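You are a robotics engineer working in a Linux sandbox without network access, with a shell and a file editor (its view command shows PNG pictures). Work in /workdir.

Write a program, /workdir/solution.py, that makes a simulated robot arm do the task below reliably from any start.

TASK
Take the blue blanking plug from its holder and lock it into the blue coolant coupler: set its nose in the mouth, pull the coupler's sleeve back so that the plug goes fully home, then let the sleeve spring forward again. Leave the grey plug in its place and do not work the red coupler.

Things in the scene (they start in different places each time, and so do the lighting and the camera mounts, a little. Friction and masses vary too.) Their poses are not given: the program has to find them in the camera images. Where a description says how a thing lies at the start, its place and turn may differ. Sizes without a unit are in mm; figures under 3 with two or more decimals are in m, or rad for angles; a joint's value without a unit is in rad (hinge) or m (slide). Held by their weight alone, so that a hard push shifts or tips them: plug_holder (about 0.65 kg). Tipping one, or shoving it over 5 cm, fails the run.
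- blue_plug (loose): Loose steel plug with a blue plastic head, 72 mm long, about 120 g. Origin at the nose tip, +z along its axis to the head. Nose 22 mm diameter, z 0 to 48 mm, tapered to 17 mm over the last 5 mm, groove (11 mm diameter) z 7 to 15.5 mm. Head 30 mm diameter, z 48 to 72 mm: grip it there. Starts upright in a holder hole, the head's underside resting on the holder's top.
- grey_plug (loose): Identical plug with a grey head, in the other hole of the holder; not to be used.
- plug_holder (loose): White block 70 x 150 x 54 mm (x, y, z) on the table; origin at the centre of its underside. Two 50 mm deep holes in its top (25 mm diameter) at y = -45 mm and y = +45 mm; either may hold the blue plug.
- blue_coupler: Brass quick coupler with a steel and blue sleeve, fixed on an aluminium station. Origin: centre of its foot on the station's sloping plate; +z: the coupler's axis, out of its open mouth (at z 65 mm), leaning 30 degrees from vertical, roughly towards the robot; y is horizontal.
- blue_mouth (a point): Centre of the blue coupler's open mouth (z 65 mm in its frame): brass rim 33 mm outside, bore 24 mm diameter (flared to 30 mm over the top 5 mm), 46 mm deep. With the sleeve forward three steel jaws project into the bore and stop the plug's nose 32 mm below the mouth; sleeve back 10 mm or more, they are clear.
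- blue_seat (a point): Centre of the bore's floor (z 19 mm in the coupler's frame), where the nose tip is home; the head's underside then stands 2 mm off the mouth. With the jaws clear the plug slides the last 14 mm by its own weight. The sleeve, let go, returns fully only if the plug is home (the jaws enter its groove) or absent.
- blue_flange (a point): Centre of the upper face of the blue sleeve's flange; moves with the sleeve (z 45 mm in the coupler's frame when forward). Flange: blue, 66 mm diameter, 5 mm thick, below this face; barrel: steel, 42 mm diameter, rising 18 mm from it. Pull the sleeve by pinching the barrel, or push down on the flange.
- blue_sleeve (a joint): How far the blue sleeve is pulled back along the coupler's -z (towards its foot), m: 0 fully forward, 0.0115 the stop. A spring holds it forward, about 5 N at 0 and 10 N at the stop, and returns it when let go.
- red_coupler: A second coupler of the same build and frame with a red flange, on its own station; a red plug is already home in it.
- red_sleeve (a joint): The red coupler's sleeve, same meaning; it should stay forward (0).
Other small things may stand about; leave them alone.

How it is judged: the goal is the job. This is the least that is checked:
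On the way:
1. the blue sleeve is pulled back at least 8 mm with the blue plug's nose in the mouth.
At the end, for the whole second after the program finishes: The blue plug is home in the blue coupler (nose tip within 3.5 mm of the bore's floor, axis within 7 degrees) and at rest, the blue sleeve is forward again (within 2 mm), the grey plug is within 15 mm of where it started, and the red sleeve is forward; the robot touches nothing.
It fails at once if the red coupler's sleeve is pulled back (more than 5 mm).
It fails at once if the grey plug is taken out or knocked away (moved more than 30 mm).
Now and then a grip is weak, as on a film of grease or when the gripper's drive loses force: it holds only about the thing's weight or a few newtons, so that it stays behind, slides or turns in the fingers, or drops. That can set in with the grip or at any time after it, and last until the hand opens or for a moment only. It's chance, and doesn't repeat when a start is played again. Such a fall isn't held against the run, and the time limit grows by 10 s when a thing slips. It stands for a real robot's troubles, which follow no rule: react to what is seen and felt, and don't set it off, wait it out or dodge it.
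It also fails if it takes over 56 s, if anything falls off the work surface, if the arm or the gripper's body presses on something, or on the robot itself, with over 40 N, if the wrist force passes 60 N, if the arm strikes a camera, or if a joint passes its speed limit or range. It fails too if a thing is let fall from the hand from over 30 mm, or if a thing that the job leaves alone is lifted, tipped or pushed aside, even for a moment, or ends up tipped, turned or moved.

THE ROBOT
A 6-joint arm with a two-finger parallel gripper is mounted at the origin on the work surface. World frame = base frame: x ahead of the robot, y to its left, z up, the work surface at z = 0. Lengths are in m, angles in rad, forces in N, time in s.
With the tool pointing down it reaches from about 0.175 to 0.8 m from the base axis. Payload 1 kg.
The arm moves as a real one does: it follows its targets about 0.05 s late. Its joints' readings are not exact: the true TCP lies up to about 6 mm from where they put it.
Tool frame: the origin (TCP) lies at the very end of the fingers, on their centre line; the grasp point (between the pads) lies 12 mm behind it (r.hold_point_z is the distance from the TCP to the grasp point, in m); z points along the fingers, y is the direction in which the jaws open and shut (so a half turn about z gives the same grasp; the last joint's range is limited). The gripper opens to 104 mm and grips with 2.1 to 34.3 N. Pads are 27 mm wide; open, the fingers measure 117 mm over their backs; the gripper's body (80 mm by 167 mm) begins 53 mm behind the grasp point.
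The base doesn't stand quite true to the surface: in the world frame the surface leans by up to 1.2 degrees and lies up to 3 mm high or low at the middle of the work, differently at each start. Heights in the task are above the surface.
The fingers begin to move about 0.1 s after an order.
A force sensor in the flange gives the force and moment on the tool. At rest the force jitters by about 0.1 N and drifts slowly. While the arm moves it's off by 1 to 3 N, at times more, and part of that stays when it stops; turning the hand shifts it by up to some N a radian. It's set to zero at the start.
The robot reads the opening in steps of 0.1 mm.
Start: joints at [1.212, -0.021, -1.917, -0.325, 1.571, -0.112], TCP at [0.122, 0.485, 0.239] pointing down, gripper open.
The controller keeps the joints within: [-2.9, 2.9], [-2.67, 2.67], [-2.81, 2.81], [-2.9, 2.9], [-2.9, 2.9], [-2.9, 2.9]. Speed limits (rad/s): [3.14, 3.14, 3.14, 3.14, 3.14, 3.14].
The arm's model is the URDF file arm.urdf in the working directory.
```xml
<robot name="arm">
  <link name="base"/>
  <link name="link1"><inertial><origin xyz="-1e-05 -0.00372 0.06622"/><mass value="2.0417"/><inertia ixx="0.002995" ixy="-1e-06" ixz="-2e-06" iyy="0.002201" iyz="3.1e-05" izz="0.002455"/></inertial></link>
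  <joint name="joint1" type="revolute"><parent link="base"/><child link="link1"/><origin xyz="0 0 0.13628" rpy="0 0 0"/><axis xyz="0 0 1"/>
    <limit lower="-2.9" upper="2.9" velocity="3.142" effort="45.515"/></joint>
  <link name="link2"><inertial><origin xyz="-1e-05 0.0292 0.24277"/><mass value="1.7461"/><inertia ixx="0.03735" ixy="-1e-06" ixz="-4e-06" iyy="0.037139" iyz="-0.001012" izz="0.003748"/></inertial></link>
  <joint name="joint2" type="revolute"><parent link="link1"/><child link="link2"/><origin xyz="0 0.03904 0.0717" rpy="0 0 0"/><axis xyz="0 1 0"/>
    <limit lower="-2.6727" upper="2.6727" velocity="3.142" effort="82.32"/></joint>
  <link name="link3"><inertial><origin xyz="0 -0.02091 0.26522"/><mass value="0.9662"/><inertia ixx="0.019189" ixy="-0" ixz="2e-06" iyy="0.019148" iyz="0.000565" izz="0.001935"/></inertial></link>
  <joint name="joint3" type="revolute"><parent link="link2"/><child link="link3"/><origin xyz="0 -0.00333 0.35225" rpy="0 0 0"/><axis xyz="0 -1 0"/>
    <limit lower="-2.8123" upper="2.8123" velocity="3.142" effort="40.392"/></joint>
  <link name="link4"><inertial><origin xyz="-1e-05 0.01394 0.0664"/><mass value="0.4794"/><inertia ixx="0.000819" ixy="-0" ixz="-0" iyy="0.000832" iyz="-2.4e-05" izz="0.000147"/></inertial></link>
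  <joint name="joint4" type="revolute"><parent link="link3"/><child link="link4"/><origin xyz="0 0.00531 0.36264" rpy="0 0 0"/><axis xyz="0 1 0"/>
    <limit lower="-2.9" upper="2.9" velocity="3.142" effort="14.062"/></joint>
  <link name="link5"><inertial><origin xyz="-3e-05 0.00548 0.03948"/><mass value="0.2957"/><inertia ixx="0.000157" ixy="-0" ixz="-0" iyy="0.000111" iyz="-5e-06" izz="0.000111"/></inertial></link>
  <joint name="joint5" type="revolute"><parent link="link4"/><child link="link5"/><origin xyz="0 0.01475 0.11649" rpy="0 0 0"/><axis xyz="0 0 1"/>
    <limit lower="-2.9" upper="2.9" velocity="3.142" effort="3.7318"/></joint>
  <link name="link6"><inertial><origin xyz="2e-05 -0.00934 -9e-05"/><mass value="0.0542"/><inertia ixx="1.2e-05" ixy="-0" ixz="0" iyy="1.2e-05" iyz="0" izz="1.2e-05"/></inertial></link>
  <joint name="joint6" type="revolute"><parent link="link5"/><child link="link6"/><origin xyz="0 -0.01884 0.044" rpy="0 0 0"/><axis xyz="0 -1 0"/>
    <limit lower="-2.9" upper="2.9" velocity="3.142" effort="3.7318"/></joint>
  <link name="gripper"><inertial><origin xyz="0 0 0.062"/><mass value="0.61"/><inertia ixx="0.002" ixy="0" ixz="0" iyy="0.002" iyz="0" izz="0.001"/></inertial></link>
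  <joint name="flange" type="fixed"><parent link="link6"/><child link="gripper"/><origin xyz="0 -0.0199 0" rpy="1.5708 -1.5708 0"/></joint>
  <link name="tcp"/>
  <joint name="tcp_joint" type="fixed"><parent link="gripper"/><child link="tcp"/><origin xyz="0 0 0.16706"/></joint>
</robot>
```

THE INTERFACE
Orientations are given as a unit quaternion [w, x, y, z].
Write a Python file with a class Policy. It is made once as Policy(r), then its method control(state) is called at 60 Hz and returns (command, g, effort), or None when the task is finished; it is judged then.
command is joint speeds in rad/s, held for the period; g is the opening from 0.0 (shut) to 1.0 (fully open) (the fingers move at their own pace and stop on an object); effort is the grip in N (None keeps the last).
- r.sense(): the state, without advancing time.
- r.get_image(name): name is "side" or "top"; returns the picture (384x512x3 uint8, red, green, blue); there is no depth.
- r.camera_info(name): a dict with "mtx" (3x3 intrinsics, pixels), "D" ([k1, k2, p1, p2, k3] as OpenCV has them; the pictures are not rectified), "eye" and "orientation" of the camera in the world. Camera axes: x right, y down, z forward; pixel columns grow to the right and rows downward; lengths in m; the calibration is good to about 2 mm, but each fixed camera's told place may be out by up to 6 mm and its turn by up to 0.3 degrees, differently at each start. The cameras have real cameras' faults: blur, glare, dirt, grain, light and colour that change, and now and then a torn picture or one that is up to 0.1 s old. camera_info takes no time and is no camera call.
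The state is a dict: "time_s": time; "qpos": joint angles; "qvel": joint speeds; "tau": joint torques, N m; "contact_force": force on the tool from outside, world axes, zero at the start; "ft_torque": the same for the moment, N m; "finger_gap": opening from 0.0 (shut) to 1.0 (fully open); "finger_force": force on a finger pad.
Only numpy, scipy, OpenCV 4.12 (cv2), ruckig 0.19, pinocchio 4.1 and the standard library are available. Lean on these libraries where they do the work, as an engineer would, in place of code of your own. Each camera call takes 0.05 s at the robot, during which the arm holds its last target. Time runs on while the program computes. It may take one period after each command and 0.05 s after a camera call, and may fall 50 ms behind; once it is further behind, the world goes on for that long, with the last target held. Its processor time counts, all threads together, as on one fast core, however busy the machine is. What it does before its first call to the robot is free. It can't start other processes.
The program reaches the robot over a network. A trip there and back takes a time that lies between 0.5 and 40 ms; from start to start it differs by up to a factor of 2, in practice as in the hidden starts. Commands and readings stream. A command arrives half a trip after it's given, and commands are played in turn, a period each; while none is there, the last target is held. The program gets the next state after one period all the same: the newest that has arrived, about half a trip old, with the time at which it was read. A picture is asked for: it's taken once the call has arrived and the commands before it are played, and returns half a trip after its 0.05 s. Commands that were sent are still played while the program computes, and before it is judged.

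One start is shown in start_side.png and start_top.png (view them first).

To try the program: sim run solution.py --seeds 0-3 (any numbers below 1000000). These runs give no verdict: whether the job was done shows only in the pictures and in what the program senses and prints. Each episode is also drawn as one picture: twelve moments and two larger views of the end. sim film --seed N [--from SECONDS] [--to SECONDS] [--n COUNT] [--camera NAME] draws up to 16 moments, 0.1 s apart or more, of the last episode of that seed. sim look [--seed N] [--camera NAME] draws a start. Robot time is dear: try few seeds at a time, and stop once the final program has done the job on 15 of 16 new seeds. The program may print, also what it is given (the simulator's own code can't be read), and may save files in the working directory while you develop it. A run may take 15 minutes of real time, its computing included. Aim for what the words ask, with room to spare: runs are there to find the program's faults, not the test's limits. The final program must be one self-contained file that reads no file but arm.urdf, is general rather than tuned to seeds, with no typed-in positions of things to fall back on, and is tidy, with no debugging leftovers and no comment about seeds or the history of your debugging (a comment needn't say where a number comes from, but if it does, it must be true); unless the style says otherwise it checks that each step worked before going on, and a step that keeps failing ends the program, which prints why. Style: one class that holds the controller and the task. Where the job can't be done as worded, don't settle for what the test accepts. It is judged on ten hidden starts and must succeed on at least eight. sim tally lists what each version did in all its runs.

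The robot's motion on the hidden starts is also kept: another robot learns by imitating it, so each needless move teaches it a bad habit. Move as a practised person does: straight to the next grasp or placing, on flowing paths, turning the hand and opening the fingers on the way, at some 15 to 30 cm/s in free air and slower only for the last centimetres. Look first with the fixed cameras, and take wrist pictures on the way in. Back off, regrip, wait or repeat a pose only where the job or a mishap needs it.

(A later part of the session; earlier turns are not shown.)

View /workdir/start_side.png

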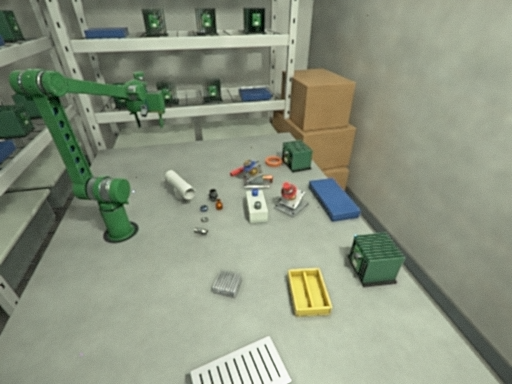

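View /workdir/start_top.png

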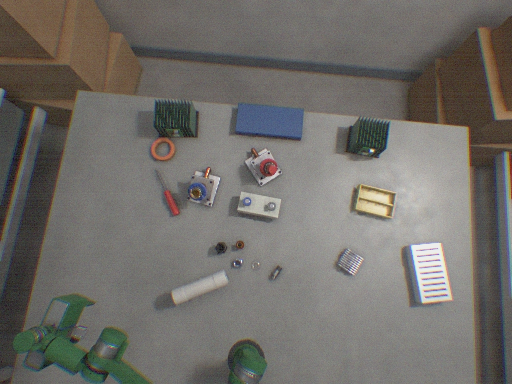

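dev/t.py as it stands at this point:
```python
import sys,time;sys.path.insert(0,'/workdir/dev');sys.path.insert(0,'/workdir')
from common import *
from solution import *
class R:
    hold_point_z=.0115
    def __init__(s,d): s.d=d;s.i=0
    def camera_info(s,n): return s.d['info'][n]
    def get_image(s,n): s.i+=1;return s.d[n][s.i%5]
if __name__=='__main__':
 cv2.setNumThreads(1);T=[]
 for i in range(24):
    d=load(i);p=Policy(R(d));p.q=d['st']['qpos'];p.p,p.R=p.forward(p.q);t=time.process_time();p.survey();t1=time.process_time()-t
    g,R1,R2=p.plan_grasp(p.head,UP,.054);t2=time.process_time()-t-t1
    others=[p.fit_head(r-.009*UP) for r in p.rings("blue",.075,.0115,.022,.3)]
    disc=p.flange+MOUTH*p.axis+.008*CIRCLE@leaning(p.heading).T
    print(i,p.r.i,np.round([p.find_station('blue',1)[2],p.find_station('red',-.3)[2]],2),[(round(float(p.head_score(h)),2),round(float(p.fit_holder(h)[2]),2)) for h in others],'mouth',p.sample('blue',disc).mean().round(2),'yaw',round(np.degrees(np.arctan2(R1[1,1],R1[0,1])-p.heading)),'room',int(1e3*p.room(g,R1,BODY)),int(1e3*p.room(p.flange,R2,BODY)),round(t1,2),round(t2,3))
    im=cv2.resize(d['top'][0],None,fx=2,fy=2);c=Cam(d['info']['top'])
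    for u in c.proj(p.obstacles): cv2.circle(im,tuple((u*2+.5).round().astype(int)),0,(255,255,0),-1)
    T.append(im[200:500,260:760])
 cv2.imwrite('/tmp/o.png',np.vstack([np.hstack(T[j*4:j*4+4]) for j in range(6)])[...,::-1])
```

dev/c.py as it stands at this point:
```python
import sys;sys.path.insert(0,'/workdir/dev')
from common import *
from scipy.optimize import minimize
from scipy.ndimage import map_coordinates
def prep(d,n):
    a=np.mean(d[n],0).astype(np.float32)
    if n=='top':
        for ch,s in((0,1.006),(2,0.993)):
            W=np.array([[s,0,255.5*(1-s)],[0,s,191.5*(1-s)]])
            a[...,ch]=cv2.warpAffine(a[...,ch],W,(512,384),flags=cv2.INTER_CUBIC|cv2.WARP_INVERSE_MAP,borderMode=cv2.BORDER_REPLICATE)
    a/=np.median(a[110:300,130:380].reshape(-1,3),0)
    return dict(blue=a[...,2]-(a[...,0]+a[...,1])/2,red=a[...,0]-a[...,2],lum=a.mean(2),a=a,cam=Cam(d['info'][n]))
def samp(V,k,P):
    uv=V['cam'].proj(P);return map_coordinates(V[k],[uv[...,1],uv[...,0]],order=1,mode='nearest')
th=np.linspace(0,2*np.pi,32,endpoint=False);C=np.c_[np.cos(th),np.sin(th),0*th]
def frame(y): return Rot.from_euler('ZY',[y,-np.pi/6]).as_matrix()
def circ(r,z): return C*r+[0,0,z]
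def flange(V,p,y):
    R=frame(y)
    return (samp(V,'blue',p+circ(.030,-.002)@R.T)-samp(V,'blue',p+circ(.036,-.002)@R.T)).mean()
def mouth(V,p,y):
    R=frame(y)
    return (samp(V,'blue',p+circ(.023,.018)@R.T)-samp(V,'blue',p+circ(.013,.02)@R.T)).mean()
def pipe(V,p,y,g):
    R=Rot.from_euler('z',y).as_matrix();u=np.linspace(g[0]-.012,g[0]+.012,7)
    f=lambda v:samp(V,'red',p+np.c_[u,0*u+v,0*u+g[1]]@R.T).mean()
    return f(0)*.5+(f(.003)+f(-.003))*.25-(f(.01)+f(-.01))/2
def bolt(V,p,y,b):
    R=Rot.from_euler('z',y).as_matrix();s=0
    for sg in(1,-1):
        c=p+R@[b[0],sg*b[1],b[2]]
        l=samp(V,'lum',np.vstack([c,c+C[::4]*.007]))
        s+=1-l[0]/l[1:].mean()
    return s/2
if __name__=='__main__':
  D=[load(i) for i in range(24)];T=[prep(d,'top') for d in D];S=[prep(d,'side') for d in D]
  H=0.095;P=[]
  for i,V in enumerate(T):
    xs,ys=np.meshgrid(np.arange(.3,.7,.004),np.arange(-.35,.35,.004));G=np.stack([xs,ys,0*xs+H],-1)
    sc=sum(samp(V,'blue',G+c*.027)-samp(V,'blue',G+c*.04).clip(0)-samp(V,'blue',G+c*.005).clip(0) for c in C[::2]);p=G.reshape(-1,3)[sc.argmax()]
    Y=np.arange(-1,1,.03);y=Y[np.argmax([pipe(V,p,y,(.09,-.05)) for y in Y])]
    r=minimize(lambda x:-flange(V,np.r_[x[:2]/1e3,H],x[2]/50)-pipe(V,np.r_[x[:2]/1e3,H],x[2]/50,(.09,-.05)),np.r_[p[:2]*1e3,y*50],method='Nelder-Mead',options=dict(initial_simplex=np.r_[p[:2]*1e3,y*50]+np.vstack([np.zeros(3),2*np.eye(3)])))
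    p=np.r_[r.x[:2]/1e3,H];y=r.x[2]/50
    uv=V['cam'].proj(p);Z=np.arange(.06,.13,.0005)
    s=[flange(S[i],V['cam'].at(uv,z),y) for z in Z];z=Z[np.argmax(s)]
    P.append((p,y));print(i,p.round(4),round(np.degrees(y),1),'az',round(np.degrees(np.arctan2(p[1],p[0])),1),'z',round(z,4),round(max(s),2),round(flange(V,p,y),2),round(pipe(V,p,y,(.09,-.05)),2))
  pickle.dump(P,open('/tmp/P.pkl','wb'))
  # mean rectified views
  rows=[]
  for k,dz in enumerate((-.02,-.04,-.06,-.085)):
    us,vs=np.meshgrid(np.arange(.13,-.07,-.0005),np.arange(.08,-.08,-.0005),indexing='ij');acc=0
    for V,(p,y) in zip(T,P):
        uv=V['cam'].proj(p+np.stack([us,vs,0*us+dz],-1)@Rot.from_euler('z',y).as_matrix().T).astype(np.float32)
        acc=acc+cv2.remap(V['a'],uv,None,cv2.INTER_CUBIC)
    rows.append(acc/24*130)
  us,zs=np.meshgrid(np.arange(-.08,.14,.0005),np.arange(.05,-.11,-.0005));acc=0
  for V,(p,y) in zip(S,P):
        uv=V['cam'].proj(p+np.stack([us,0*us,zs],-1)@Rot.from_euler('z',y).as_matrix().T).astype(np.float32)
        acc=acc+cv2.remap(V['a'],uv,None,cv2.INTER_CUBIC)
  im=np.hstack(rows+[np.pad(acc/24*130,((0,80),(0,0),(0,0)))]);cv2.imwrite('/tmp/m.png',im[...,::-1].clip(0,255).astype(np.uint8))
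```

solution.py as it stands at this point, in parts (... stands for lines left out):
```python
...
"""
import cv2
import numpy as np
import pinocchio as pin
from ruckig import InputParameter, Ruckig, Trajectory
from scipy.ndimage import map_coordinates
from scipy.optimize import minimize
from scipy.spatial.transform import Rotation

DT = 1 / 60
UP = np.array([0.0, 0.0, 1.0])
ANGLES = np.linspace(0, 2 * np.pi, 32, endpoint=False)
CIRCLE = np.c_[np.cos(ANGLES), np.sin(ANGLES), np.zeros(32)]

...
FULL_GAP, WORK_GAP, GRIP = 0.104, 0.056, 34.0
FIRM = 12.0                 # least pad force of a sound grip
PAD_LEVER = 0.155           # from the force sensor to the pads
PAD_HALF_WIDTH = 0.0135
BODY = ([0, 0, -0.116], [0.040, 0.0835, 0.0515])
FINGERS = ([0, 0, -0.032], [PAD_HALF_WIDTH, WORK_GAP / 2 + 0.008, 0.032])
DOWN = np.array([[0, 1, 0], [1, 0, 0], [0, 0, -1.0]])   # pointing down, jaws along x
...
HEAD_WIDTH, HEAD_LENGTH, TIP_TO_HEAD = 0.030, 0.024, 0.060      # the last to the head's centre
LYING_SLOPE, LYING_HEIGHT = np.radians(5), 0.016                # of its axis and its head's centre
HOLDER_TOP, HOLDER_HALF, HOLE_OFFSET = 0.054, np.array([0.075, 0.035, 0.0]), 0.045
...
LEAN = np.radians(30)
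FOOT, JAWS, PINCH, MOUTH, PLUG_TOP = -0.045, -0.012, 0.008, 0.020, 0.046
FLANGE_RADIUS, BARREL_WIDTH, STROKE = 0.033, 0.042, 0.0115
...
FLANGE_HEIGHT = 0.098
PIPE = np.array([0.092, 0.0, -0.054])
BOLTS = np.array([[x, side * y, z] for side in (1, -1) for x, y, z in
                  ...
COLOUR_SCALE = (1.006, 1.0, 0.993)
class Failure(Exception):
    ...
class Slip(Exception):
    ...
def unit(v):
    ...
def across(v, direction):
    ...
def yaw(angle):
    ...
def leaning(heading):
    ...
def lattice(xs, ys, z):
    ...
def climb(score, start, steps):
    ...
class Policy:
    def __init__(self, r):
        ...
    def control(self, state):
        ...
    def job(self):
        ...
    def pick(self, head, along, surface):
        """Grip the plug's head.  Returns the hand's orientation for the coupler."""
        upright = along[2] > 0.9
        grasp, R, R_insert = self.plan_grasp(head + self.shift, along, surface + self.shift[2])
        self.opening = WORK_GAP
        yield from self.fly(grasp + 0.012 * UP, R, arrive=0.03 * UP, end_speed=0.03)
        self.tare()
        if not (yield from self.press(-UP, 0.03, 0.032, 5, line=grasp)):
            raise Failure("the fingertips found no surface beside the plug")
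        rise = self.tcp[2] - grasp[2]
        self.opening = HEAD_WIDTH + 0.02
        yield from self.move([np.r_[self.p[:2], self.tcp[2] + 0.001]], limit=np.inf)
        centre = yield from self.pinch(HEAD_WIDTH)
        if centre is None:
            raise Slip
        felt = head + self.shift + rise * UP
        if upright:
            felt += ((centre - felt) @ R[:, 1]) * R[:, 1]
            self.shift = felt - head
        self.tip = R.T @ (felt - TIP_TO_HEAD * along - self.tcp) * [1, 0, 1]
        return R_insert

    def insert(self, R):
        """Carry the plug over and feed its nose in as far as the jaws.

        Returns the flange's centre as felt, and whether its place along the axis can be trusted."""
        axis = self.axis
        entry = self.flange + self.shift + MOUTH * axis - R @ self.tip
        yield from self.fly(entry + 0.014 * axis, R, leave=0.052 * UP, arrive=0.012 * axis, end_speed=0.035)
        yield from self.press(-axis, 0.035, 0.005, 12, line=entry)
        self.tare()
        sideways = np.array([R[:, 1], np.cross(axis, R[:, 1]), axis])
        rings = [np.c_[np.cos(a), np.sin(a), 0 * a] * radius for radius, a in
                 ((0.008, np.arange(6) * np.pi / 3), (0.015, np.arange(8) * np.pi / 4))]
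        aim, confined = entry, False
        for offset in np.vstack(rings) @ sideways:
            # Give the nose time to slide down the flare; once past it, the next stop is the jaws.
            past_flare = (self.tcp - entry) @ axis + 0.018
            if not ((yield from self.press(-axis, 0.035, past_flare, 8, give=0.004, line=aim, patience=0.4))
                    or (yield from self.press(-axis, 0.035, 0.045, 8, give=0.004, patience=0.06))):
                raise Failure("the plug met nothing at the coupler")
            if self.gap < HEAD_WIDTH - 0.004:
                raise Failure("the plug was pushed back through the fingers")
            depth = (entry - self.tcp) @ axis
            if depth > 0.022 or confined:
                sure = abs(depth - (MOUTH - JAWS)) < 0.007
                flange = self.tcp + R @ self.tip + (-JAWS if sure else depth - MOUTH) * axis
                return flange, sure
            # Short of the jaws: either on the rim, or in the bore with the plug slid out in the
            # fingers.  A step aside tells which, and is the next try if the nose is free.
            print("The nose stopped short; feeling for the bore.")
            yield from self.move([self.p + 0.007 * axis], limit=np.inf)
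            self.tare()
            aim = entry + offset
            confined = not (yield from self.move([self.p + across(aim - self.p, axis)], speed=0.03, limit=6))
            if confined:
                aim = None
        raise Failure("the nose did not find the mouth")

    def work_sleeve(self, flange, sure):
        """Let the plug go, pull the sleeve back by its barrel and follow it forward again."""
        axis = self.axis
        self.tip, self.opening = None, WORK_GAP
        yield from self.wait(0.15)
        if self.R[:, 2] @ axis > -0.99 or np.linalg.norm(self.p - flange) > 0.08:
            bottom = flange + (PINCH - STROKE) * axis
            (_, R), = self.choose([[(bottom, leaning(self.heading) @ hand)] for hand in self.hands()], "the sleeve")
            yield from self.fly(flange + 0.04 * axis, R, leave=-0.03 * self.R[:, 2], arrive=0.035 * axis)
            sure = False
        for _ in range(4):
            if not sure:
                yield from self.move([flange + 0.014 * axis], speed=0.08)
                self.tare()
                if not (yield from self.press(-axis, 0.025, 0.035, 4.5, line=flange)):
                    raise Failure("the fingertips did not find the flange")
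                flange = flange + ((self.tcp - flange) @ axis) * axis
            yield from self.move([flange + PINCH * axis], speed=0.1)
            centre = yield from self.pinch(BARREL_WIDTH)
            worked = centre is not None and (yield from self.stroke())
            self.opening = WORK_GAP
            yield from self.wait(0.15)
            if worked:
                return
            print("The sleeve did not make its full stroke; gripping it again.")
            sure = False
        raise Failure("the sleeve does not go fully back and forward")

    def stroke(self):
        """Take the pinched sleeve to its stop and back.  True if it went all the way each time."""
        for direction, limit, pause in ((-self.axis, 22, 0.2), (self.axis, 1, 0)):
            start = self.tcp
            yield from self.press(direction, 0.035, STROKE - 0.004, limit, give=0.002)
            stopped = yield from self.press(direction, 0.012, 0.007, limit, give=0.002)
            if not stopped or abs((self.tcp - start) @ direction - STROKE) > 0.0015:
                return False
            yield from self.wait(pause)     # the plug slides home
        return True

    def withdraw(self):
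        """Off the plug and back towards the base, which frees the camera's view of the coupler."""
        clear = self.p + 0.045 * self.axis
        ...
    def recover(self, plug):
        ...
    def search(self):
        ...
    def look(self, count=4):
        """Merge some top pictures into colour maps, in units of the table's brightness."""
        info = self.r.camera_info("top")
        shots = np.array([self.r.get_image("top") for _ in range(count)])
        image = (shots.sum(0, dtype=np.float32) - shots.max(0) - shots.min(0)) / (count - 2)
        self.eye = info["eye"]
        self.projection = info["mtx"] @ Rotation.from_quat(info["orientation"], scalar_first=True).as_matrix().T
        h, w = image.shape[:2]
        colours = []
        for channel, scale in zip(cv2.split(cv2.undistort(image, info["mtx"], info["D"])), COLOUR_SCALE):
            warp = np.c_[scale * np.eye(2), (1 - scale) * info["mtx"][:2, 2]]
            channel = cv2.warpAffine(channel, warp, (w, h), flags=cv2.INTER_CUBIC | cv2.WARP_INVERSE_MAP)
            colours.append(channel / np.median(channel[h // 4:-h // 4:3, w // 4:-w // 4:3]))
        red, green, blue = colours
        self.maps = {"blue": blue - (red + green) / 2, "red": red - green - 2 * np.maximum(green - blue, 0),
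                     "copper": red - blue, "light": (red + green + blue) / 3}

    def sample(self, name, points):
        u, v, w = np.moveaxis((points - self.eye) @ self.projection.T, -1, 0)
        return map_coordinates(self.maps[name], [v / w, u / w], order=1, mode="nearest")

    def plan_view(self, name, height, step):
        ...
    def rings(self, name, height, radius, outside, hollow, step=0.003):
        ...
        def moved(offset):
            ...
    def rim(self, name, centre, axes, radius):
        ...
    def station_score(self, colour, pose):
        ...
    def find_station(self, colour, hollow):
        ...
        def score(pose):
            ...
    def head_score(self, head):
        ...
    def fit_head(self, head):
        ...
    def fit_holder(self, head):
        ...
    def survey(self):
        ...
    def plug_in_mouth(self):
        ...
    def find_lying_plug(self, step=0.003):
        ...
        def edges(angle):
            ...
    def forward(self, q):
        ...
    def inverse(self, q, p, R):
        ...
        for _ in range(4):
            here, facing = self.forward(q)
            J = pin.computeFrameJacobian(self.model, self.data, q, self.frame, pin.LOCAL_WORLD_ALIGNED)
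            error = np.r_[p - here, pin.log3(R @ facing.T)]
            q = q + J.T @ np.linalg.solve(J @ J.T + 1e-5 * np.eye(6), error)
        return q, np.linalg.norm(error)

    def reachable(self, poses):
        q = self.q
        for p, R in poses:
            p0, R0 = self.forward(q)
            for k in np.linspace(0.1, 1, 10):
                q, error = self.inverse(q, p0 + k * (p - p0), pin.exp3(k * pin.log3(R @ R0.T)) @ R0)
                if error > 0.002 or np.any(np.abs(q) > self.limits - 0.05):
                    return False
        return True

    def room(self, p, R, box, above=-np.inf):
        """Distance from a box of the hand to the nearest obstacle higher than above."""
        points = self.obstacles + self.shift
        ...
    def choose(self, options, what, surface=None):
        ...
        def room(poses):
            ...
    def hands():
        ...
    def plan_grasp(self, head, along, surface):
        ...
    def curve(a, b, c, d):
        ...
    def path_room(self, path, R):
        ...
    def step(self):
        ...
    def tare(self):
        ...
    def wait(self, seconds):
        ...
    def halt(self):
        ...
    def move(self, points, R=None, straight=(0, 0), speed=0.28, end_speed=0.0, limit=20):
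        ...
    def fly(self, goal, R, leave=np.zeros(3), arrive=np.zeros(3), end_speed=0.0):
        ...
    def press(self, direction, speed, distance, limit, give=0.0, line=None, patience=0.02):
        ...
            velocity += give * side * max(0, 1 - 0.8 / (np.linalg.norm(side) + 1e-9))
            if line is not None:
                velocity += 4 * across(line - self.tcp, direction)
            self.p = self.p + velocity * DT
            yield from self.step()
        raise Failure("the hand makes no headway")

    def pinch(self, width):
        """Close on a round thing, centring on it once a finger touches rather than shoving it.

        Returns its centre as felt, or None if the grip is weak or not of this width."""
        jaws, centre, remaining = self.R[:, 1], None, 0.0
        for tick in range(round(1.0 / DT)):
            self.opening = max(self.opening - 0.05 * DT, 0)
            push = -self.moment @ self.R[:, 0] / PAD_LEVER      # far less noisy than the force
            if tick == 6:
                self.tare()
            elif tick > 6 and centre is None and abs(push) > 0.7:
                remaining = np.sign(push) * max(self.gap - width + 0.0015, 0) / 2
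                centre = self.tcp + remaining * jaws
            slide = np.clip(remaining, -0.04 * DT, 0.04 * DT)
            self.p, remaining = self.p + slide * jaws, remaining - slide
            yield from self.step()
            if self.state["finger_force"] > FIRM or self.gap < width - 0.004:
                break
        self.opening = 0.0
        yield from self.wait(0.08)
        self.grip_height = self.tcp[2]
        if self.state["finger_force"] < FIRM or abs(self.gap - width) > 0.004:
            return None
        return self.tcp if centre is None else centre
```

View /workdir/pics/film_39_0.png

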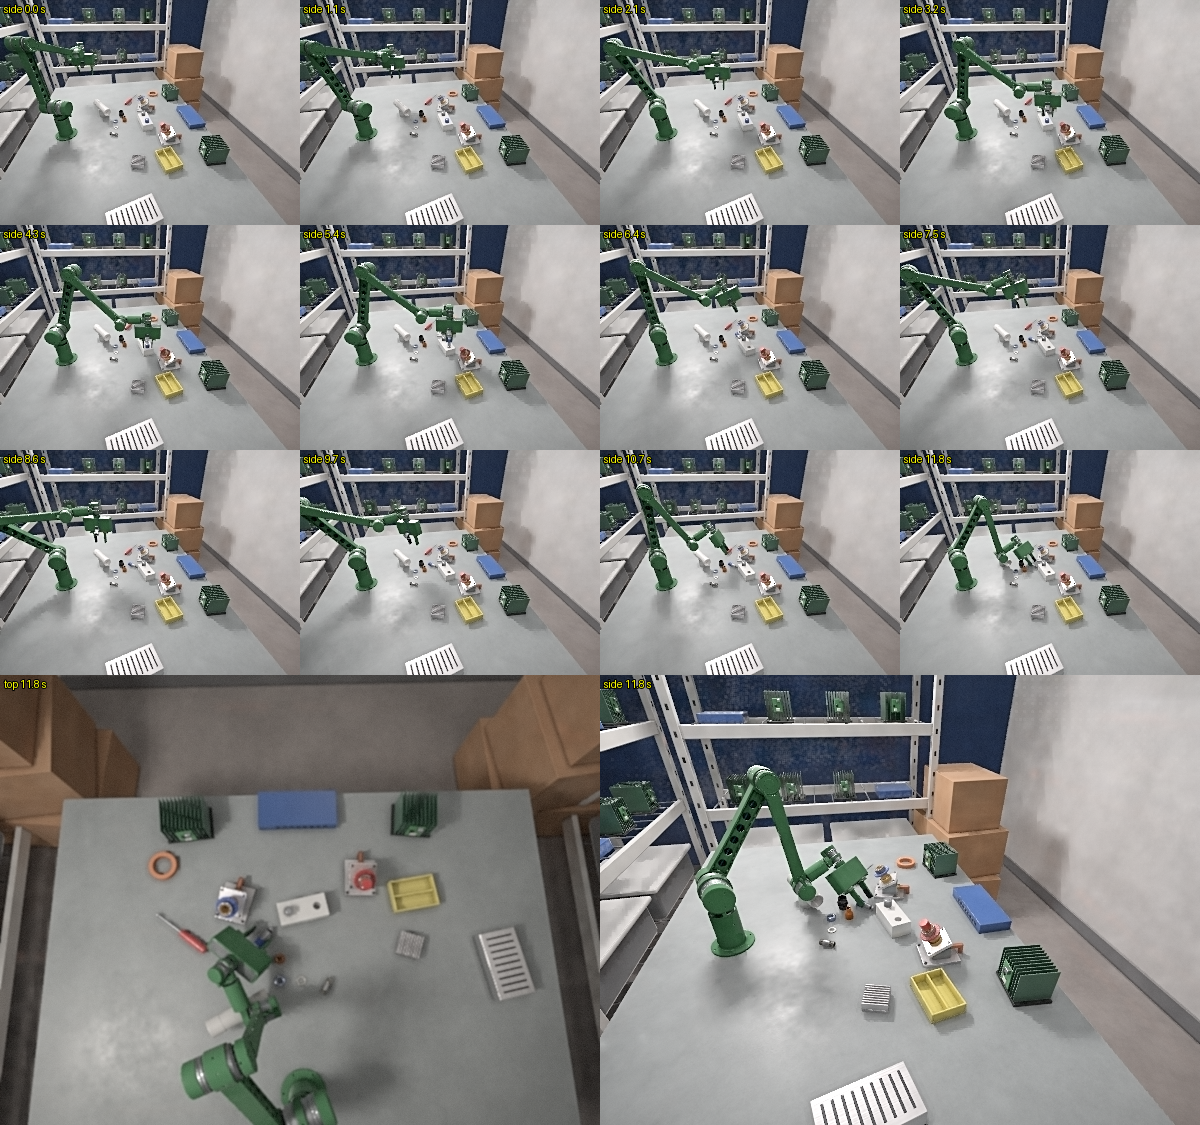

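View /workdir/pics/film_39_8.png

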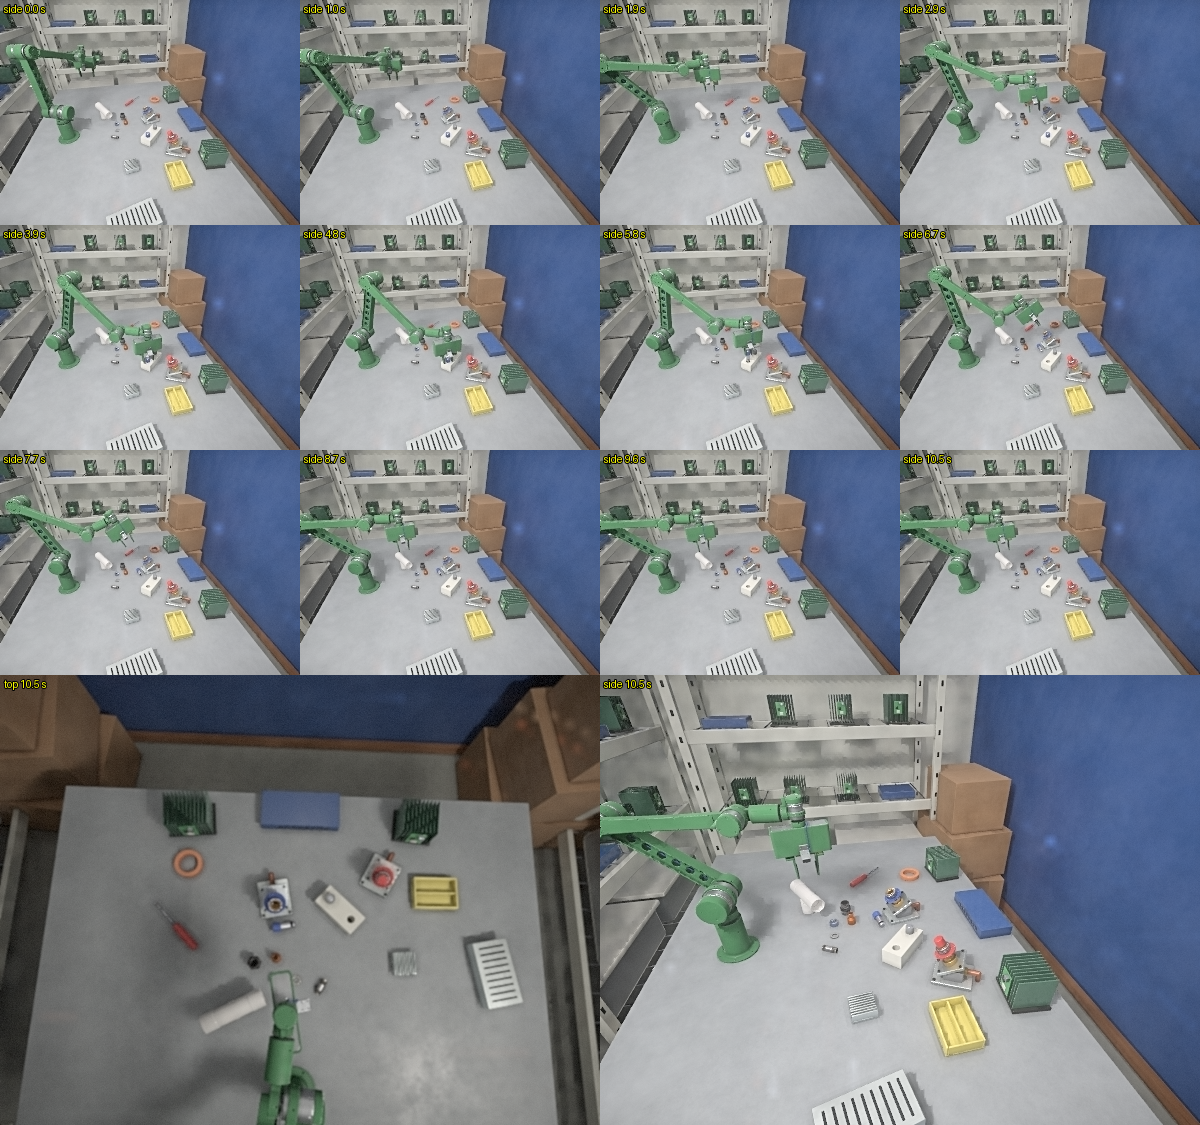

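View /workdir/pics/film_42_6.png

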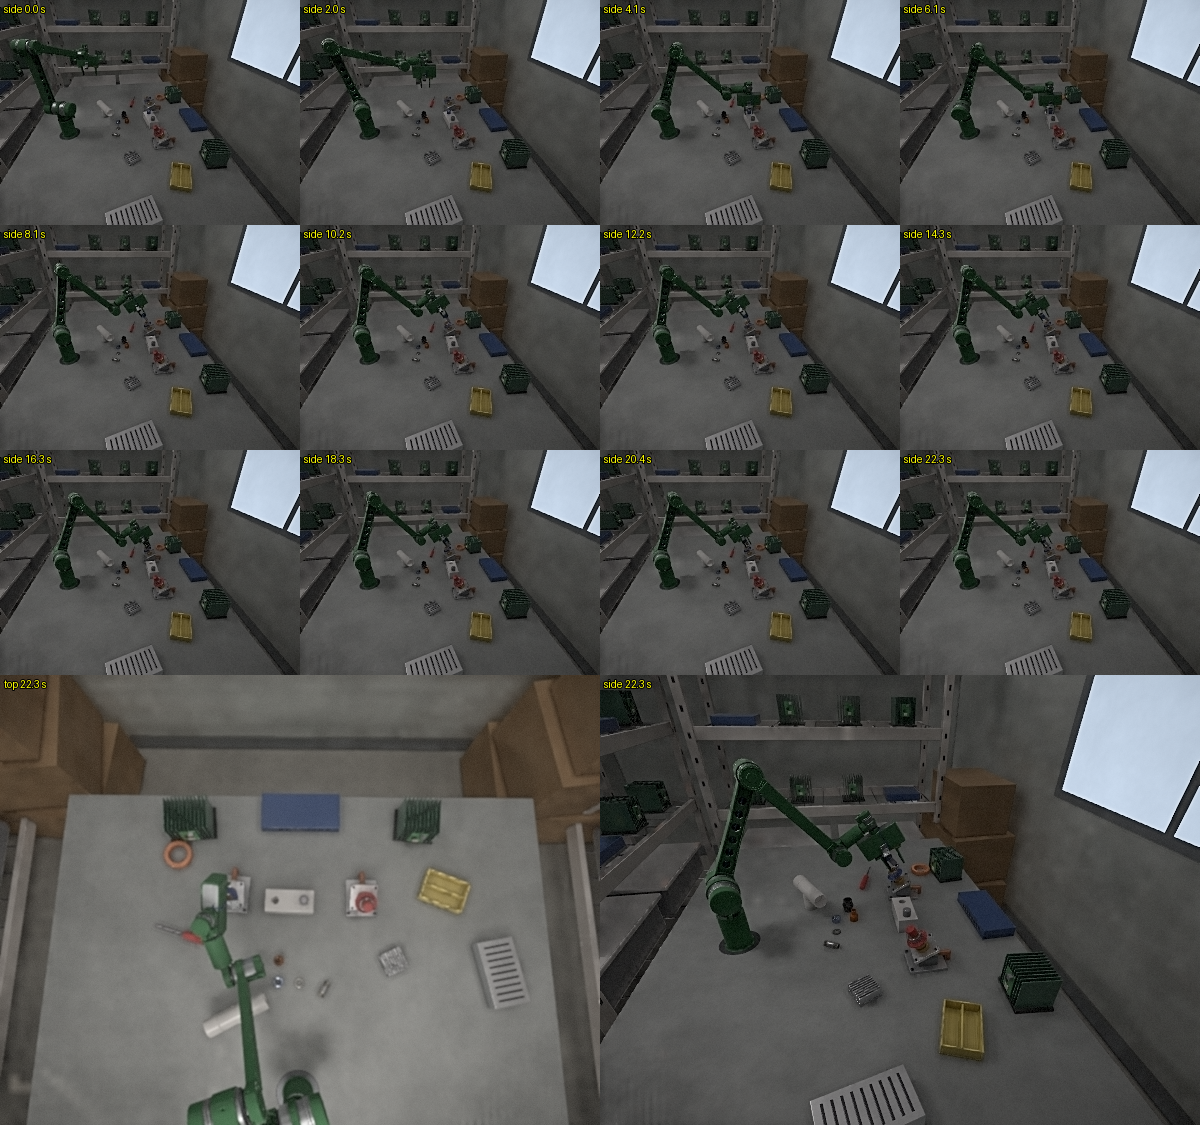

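```bash
cd /workdir; python - <<'E'
s=open('solution.py').read()
def rep(a,b):
    global s
    assert s.count(a)==1,a
    s=s.replace(a,b)
a=s.index("    def pinch(")
s=s[:a]+'''    def pinch(self, width):
        """Close on a round thing, centring on it once a finger touches rather than shoving it.

        Returns its centre as felt, or None if the grip is weak or not of this width."""
        jaws, centre, remaining, rest = self.R[:, 1], None, 0.0, None
        self.tare()
        for _ in range(round(1.0 / DT)):
            self.opening = max(self.opening - 0.05 * DT, 0)
            pad = self.state["finger_force"]
            # The moment tells the side of a light touch far better than the force does.
            push = -self.state["ft_torque"] @ self.R[:, 0] / PAD_LEVER
            if pad < 0.05:
                rest = push if rest is None else rest + 0.3 * (push - rest)
            elif centre is None and rest is not None and pad > 0.25 and abs(push - rest) > 0.5:
                remaining = np.sign(push - rest) * max(self.gap - width + 0.0015, 0) / 2
                centre = self.tcp + remaining * jaws
            slide = np.clip(remaining, -0.04 * DT, 0.04 * DT)
            self.p, remaining = self.p + slide * jaws, remaining - slide
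            yield from self.step()
            if np.linalg.norm(self.force) > 20:
                return None
            if self.state["finger_force"] > FIRM or self.gap < width - 0.004:
                break
        if abs(self.gap - width) > 0.004:
            return None
        self.opening = 0.0
        yield from self.wait(0.08)
        self.grip_height = self.tcp[2]
        if self.state["finger_force"] < FIRM:
            return None
        return self.tcp if centre is None else centre
'''
rep("self.tcp[2] + 0.001]]","self.tcp[2] + 0.0015]]")
rep('''entry + 0.014 * axis, R, leave=0.052 * UP, arrive=0.012 * axis, end_speed=0.035)
        yield from self.press(-axis, 0.035, 0.005, 12, line=entry)
''','''entry + 0.014 * axis, R, leave=0.052 * UP, arrive=0.015 * axis, end_speed=0.035)
''')
rep('''            yield from self.move([self.p + 0.007 * axis], limit=np.inf)
''','''            for _ in range(30):     # the sleeve may have given way under the nose
                self.p = self.p + 0.03 * DT * axis
                yield from self.step()
                if self.force @ axis < 2:
                    break
            yield from self.move([self.tcp + 0.007 * axis], limit=np.inf)
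''')
rep('''                yield from self.move([flange + 0.014 * axis], speed=0.08)
                self.tare()
                if not (yield from self.press(-axis, 0.025, 0.035, 4.5, line=flange)):
''','''                height = max((self.p - flange) @ axis, 0.012)
                yield from self.move([flange + height * axis], speed=0.05, limit=np.inf)
                self.tare()
                if not (yield from self.press(-axis, 0.03, height + 0.02, 4.5, line=flange)):
''')
rep('''            worked = centre is not None''','''            if self.gap > HEAD_WIDTH / 2:
                flange = flange + ((self.tcp - flange) @ self.R[:, 1]) * self.R[:, 1]
            worked = centre is not None''')
rep('''                    return False
        return True

    def room(''','''                    return False
            wrist = np.array([self.data.oMi[joint].translation for joint in (4, 5, 6)])
            if wrist[:, 2].min() < WRIST_FLOOR or cdist(wrist, self.obstacles).min() < WRIST_RADIUS:
                return False
        return True

    def room(''')
rep('''    def reachable(self, poses):
''','''    def reachable(self, poses):
        """Whether the joints can take the hand through the poses, the wrist clear at each."""
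''')
rep("from scipy.spatial.transform","from scipy.spatial.distance import cdist\nfrom scipy.spatial.transform")
rep("DOWN = np","WRIST_RADIUS, WRIST_FLOOR = 0.055, 0.13                 # the floor keeps it over small clutter\nDOWN = np")
open('solution.py','w').write(s)
E
cat > dev/mc.py <<'E'
import sys,time;sys.path.insert(0,'/workdir/dev');sys.path.insert(0,'/workdir')
from t import *
rng=np.random.default_rng(0);res=[]
for i in range(24):
    d=load(i);p=Policy(R(d));p.q=d['st']['qpos'];p.p,p.R=p.forward(p.q);p.survey()
    g,R1,R2=p.plan_grasp(p.head,UP,.054);w=np.array([p.data.oMi[j].translation for j in(4,5,6)]);print(i,round(np.degrees(np.arctan2(R1[1,1],R1[0,1])-p.heading)),w[:,2].min().round(3),cdist(w,p.obstacles).min().round(3),end=' | ')
    tuck=0.27*unit(across(p.head,UP))+.24*UP;q=p.q;p0=p.p
    for k in np.linspace(0,1,20): q,_=p.inverse(q,p0+k*(tuck-p0),pin.exp3(k*pin.log3(yaw(p.heading)@DOWN@p.R.T))@p.R)
    p.q=q;n=0
    while n<12:
        h=p.head+rng.random()*(p.flange-p.head)+rng.normal(0,.05,3);h[2]=.016;u=yaw(rng.random()*6.28)[:,0]
        if cdist([h[:2],(h+.05*u)[:2]],p.obstacles[:,:2]).min()<.016: continue
        n+=1;t=time.time()
        try: g,R1,R2=p.plan_grasp(h,np.sin(LYING_SLOPE)*UP-np.cos(LYING_SLOPE)*u,0);res.append((1,time.time()-t,np.degrees(np.arccos(-R1[2,2]))))
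        except Failure: res.append((0,time.time()-t,-1))
res=np.array(res);print('\n',res.mean(0),res[:,1].max(),np.unique(res[:,2].round(),return_counts=True))
E
python dev/mc.py
python - <<'E'
import pickle,glob,numpy as np,cv2
T=[]
for f in sorted(glob.glob('/workdir/data/lying*')):
    d=pickle.load(open(f,'rb'));h,a,_=d['out'];pr=lambda p:(lambda c:c[:2]/c[2])(d['projection']@(p-d['eye']));u=pr(h)
    row=[]
    for k,g,o in(('light',130,0),('new blue',300,60),('change',250,128)):
        im=cv2.resize(cv2.getRectSubPix(d['maps'][k]*g+o,(51,51),tuple(u)),None,fx=8,fy=8,interpolation=cv2.INTER_CUBIC).clip(0,255).astype(np.uint8);im=cv2.cvtColor(im,cv2.COLOR_GRAY2BGR)
        for s in(-.012,0,.012,.06): cv2.circle(im,tuple(((pr(h-a*s)-u)*8+204).astype(int)),2,(0,0,255),-1)
        row.append(im)
    T.append(np.hstack(row))
cv2.imwrite('/tmp/l.png',np.vstack(T))
E
```

View /tmp/l.png

```text
0 0 0.209 0.164 | 1 0 0.208 0.164 | 2 30 0.198 0.164 | 3 0 0.2 0.164 | 4 -30 0.193 0.156 | 5 0 0.208 0.164 | 6 0 0.199 0.164 | 7 0 0.193 0.164 | 8 0 0.194 0.164 | 9 15 0.2 0.164 | 10 0 0.196 0.143 | 11 0 0.193 0.164 | 12 0 0.199 0.154 | 13 0 0.193 0.163 | 14 0 0.198 0.158 | 15 0 0.209 0.164 | 16 0 0.199 0.164 | 17 0 0.195 0.135 | 18 -15 0.195 0.164 | 19 0 0.193 0.157 | 20 0 0.205 0.164 | 21 0 0.206 0.164 | 22 0 0.203 0.164 | 23 0 0.202 0.164 | 
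 [0.46527778 0.01352119 5.81944444] 0.06319904327392578 (array([-1.,  0., 10., 20., 30., 40.]), array([154,  54,  28,  20,  13,  19]))
```

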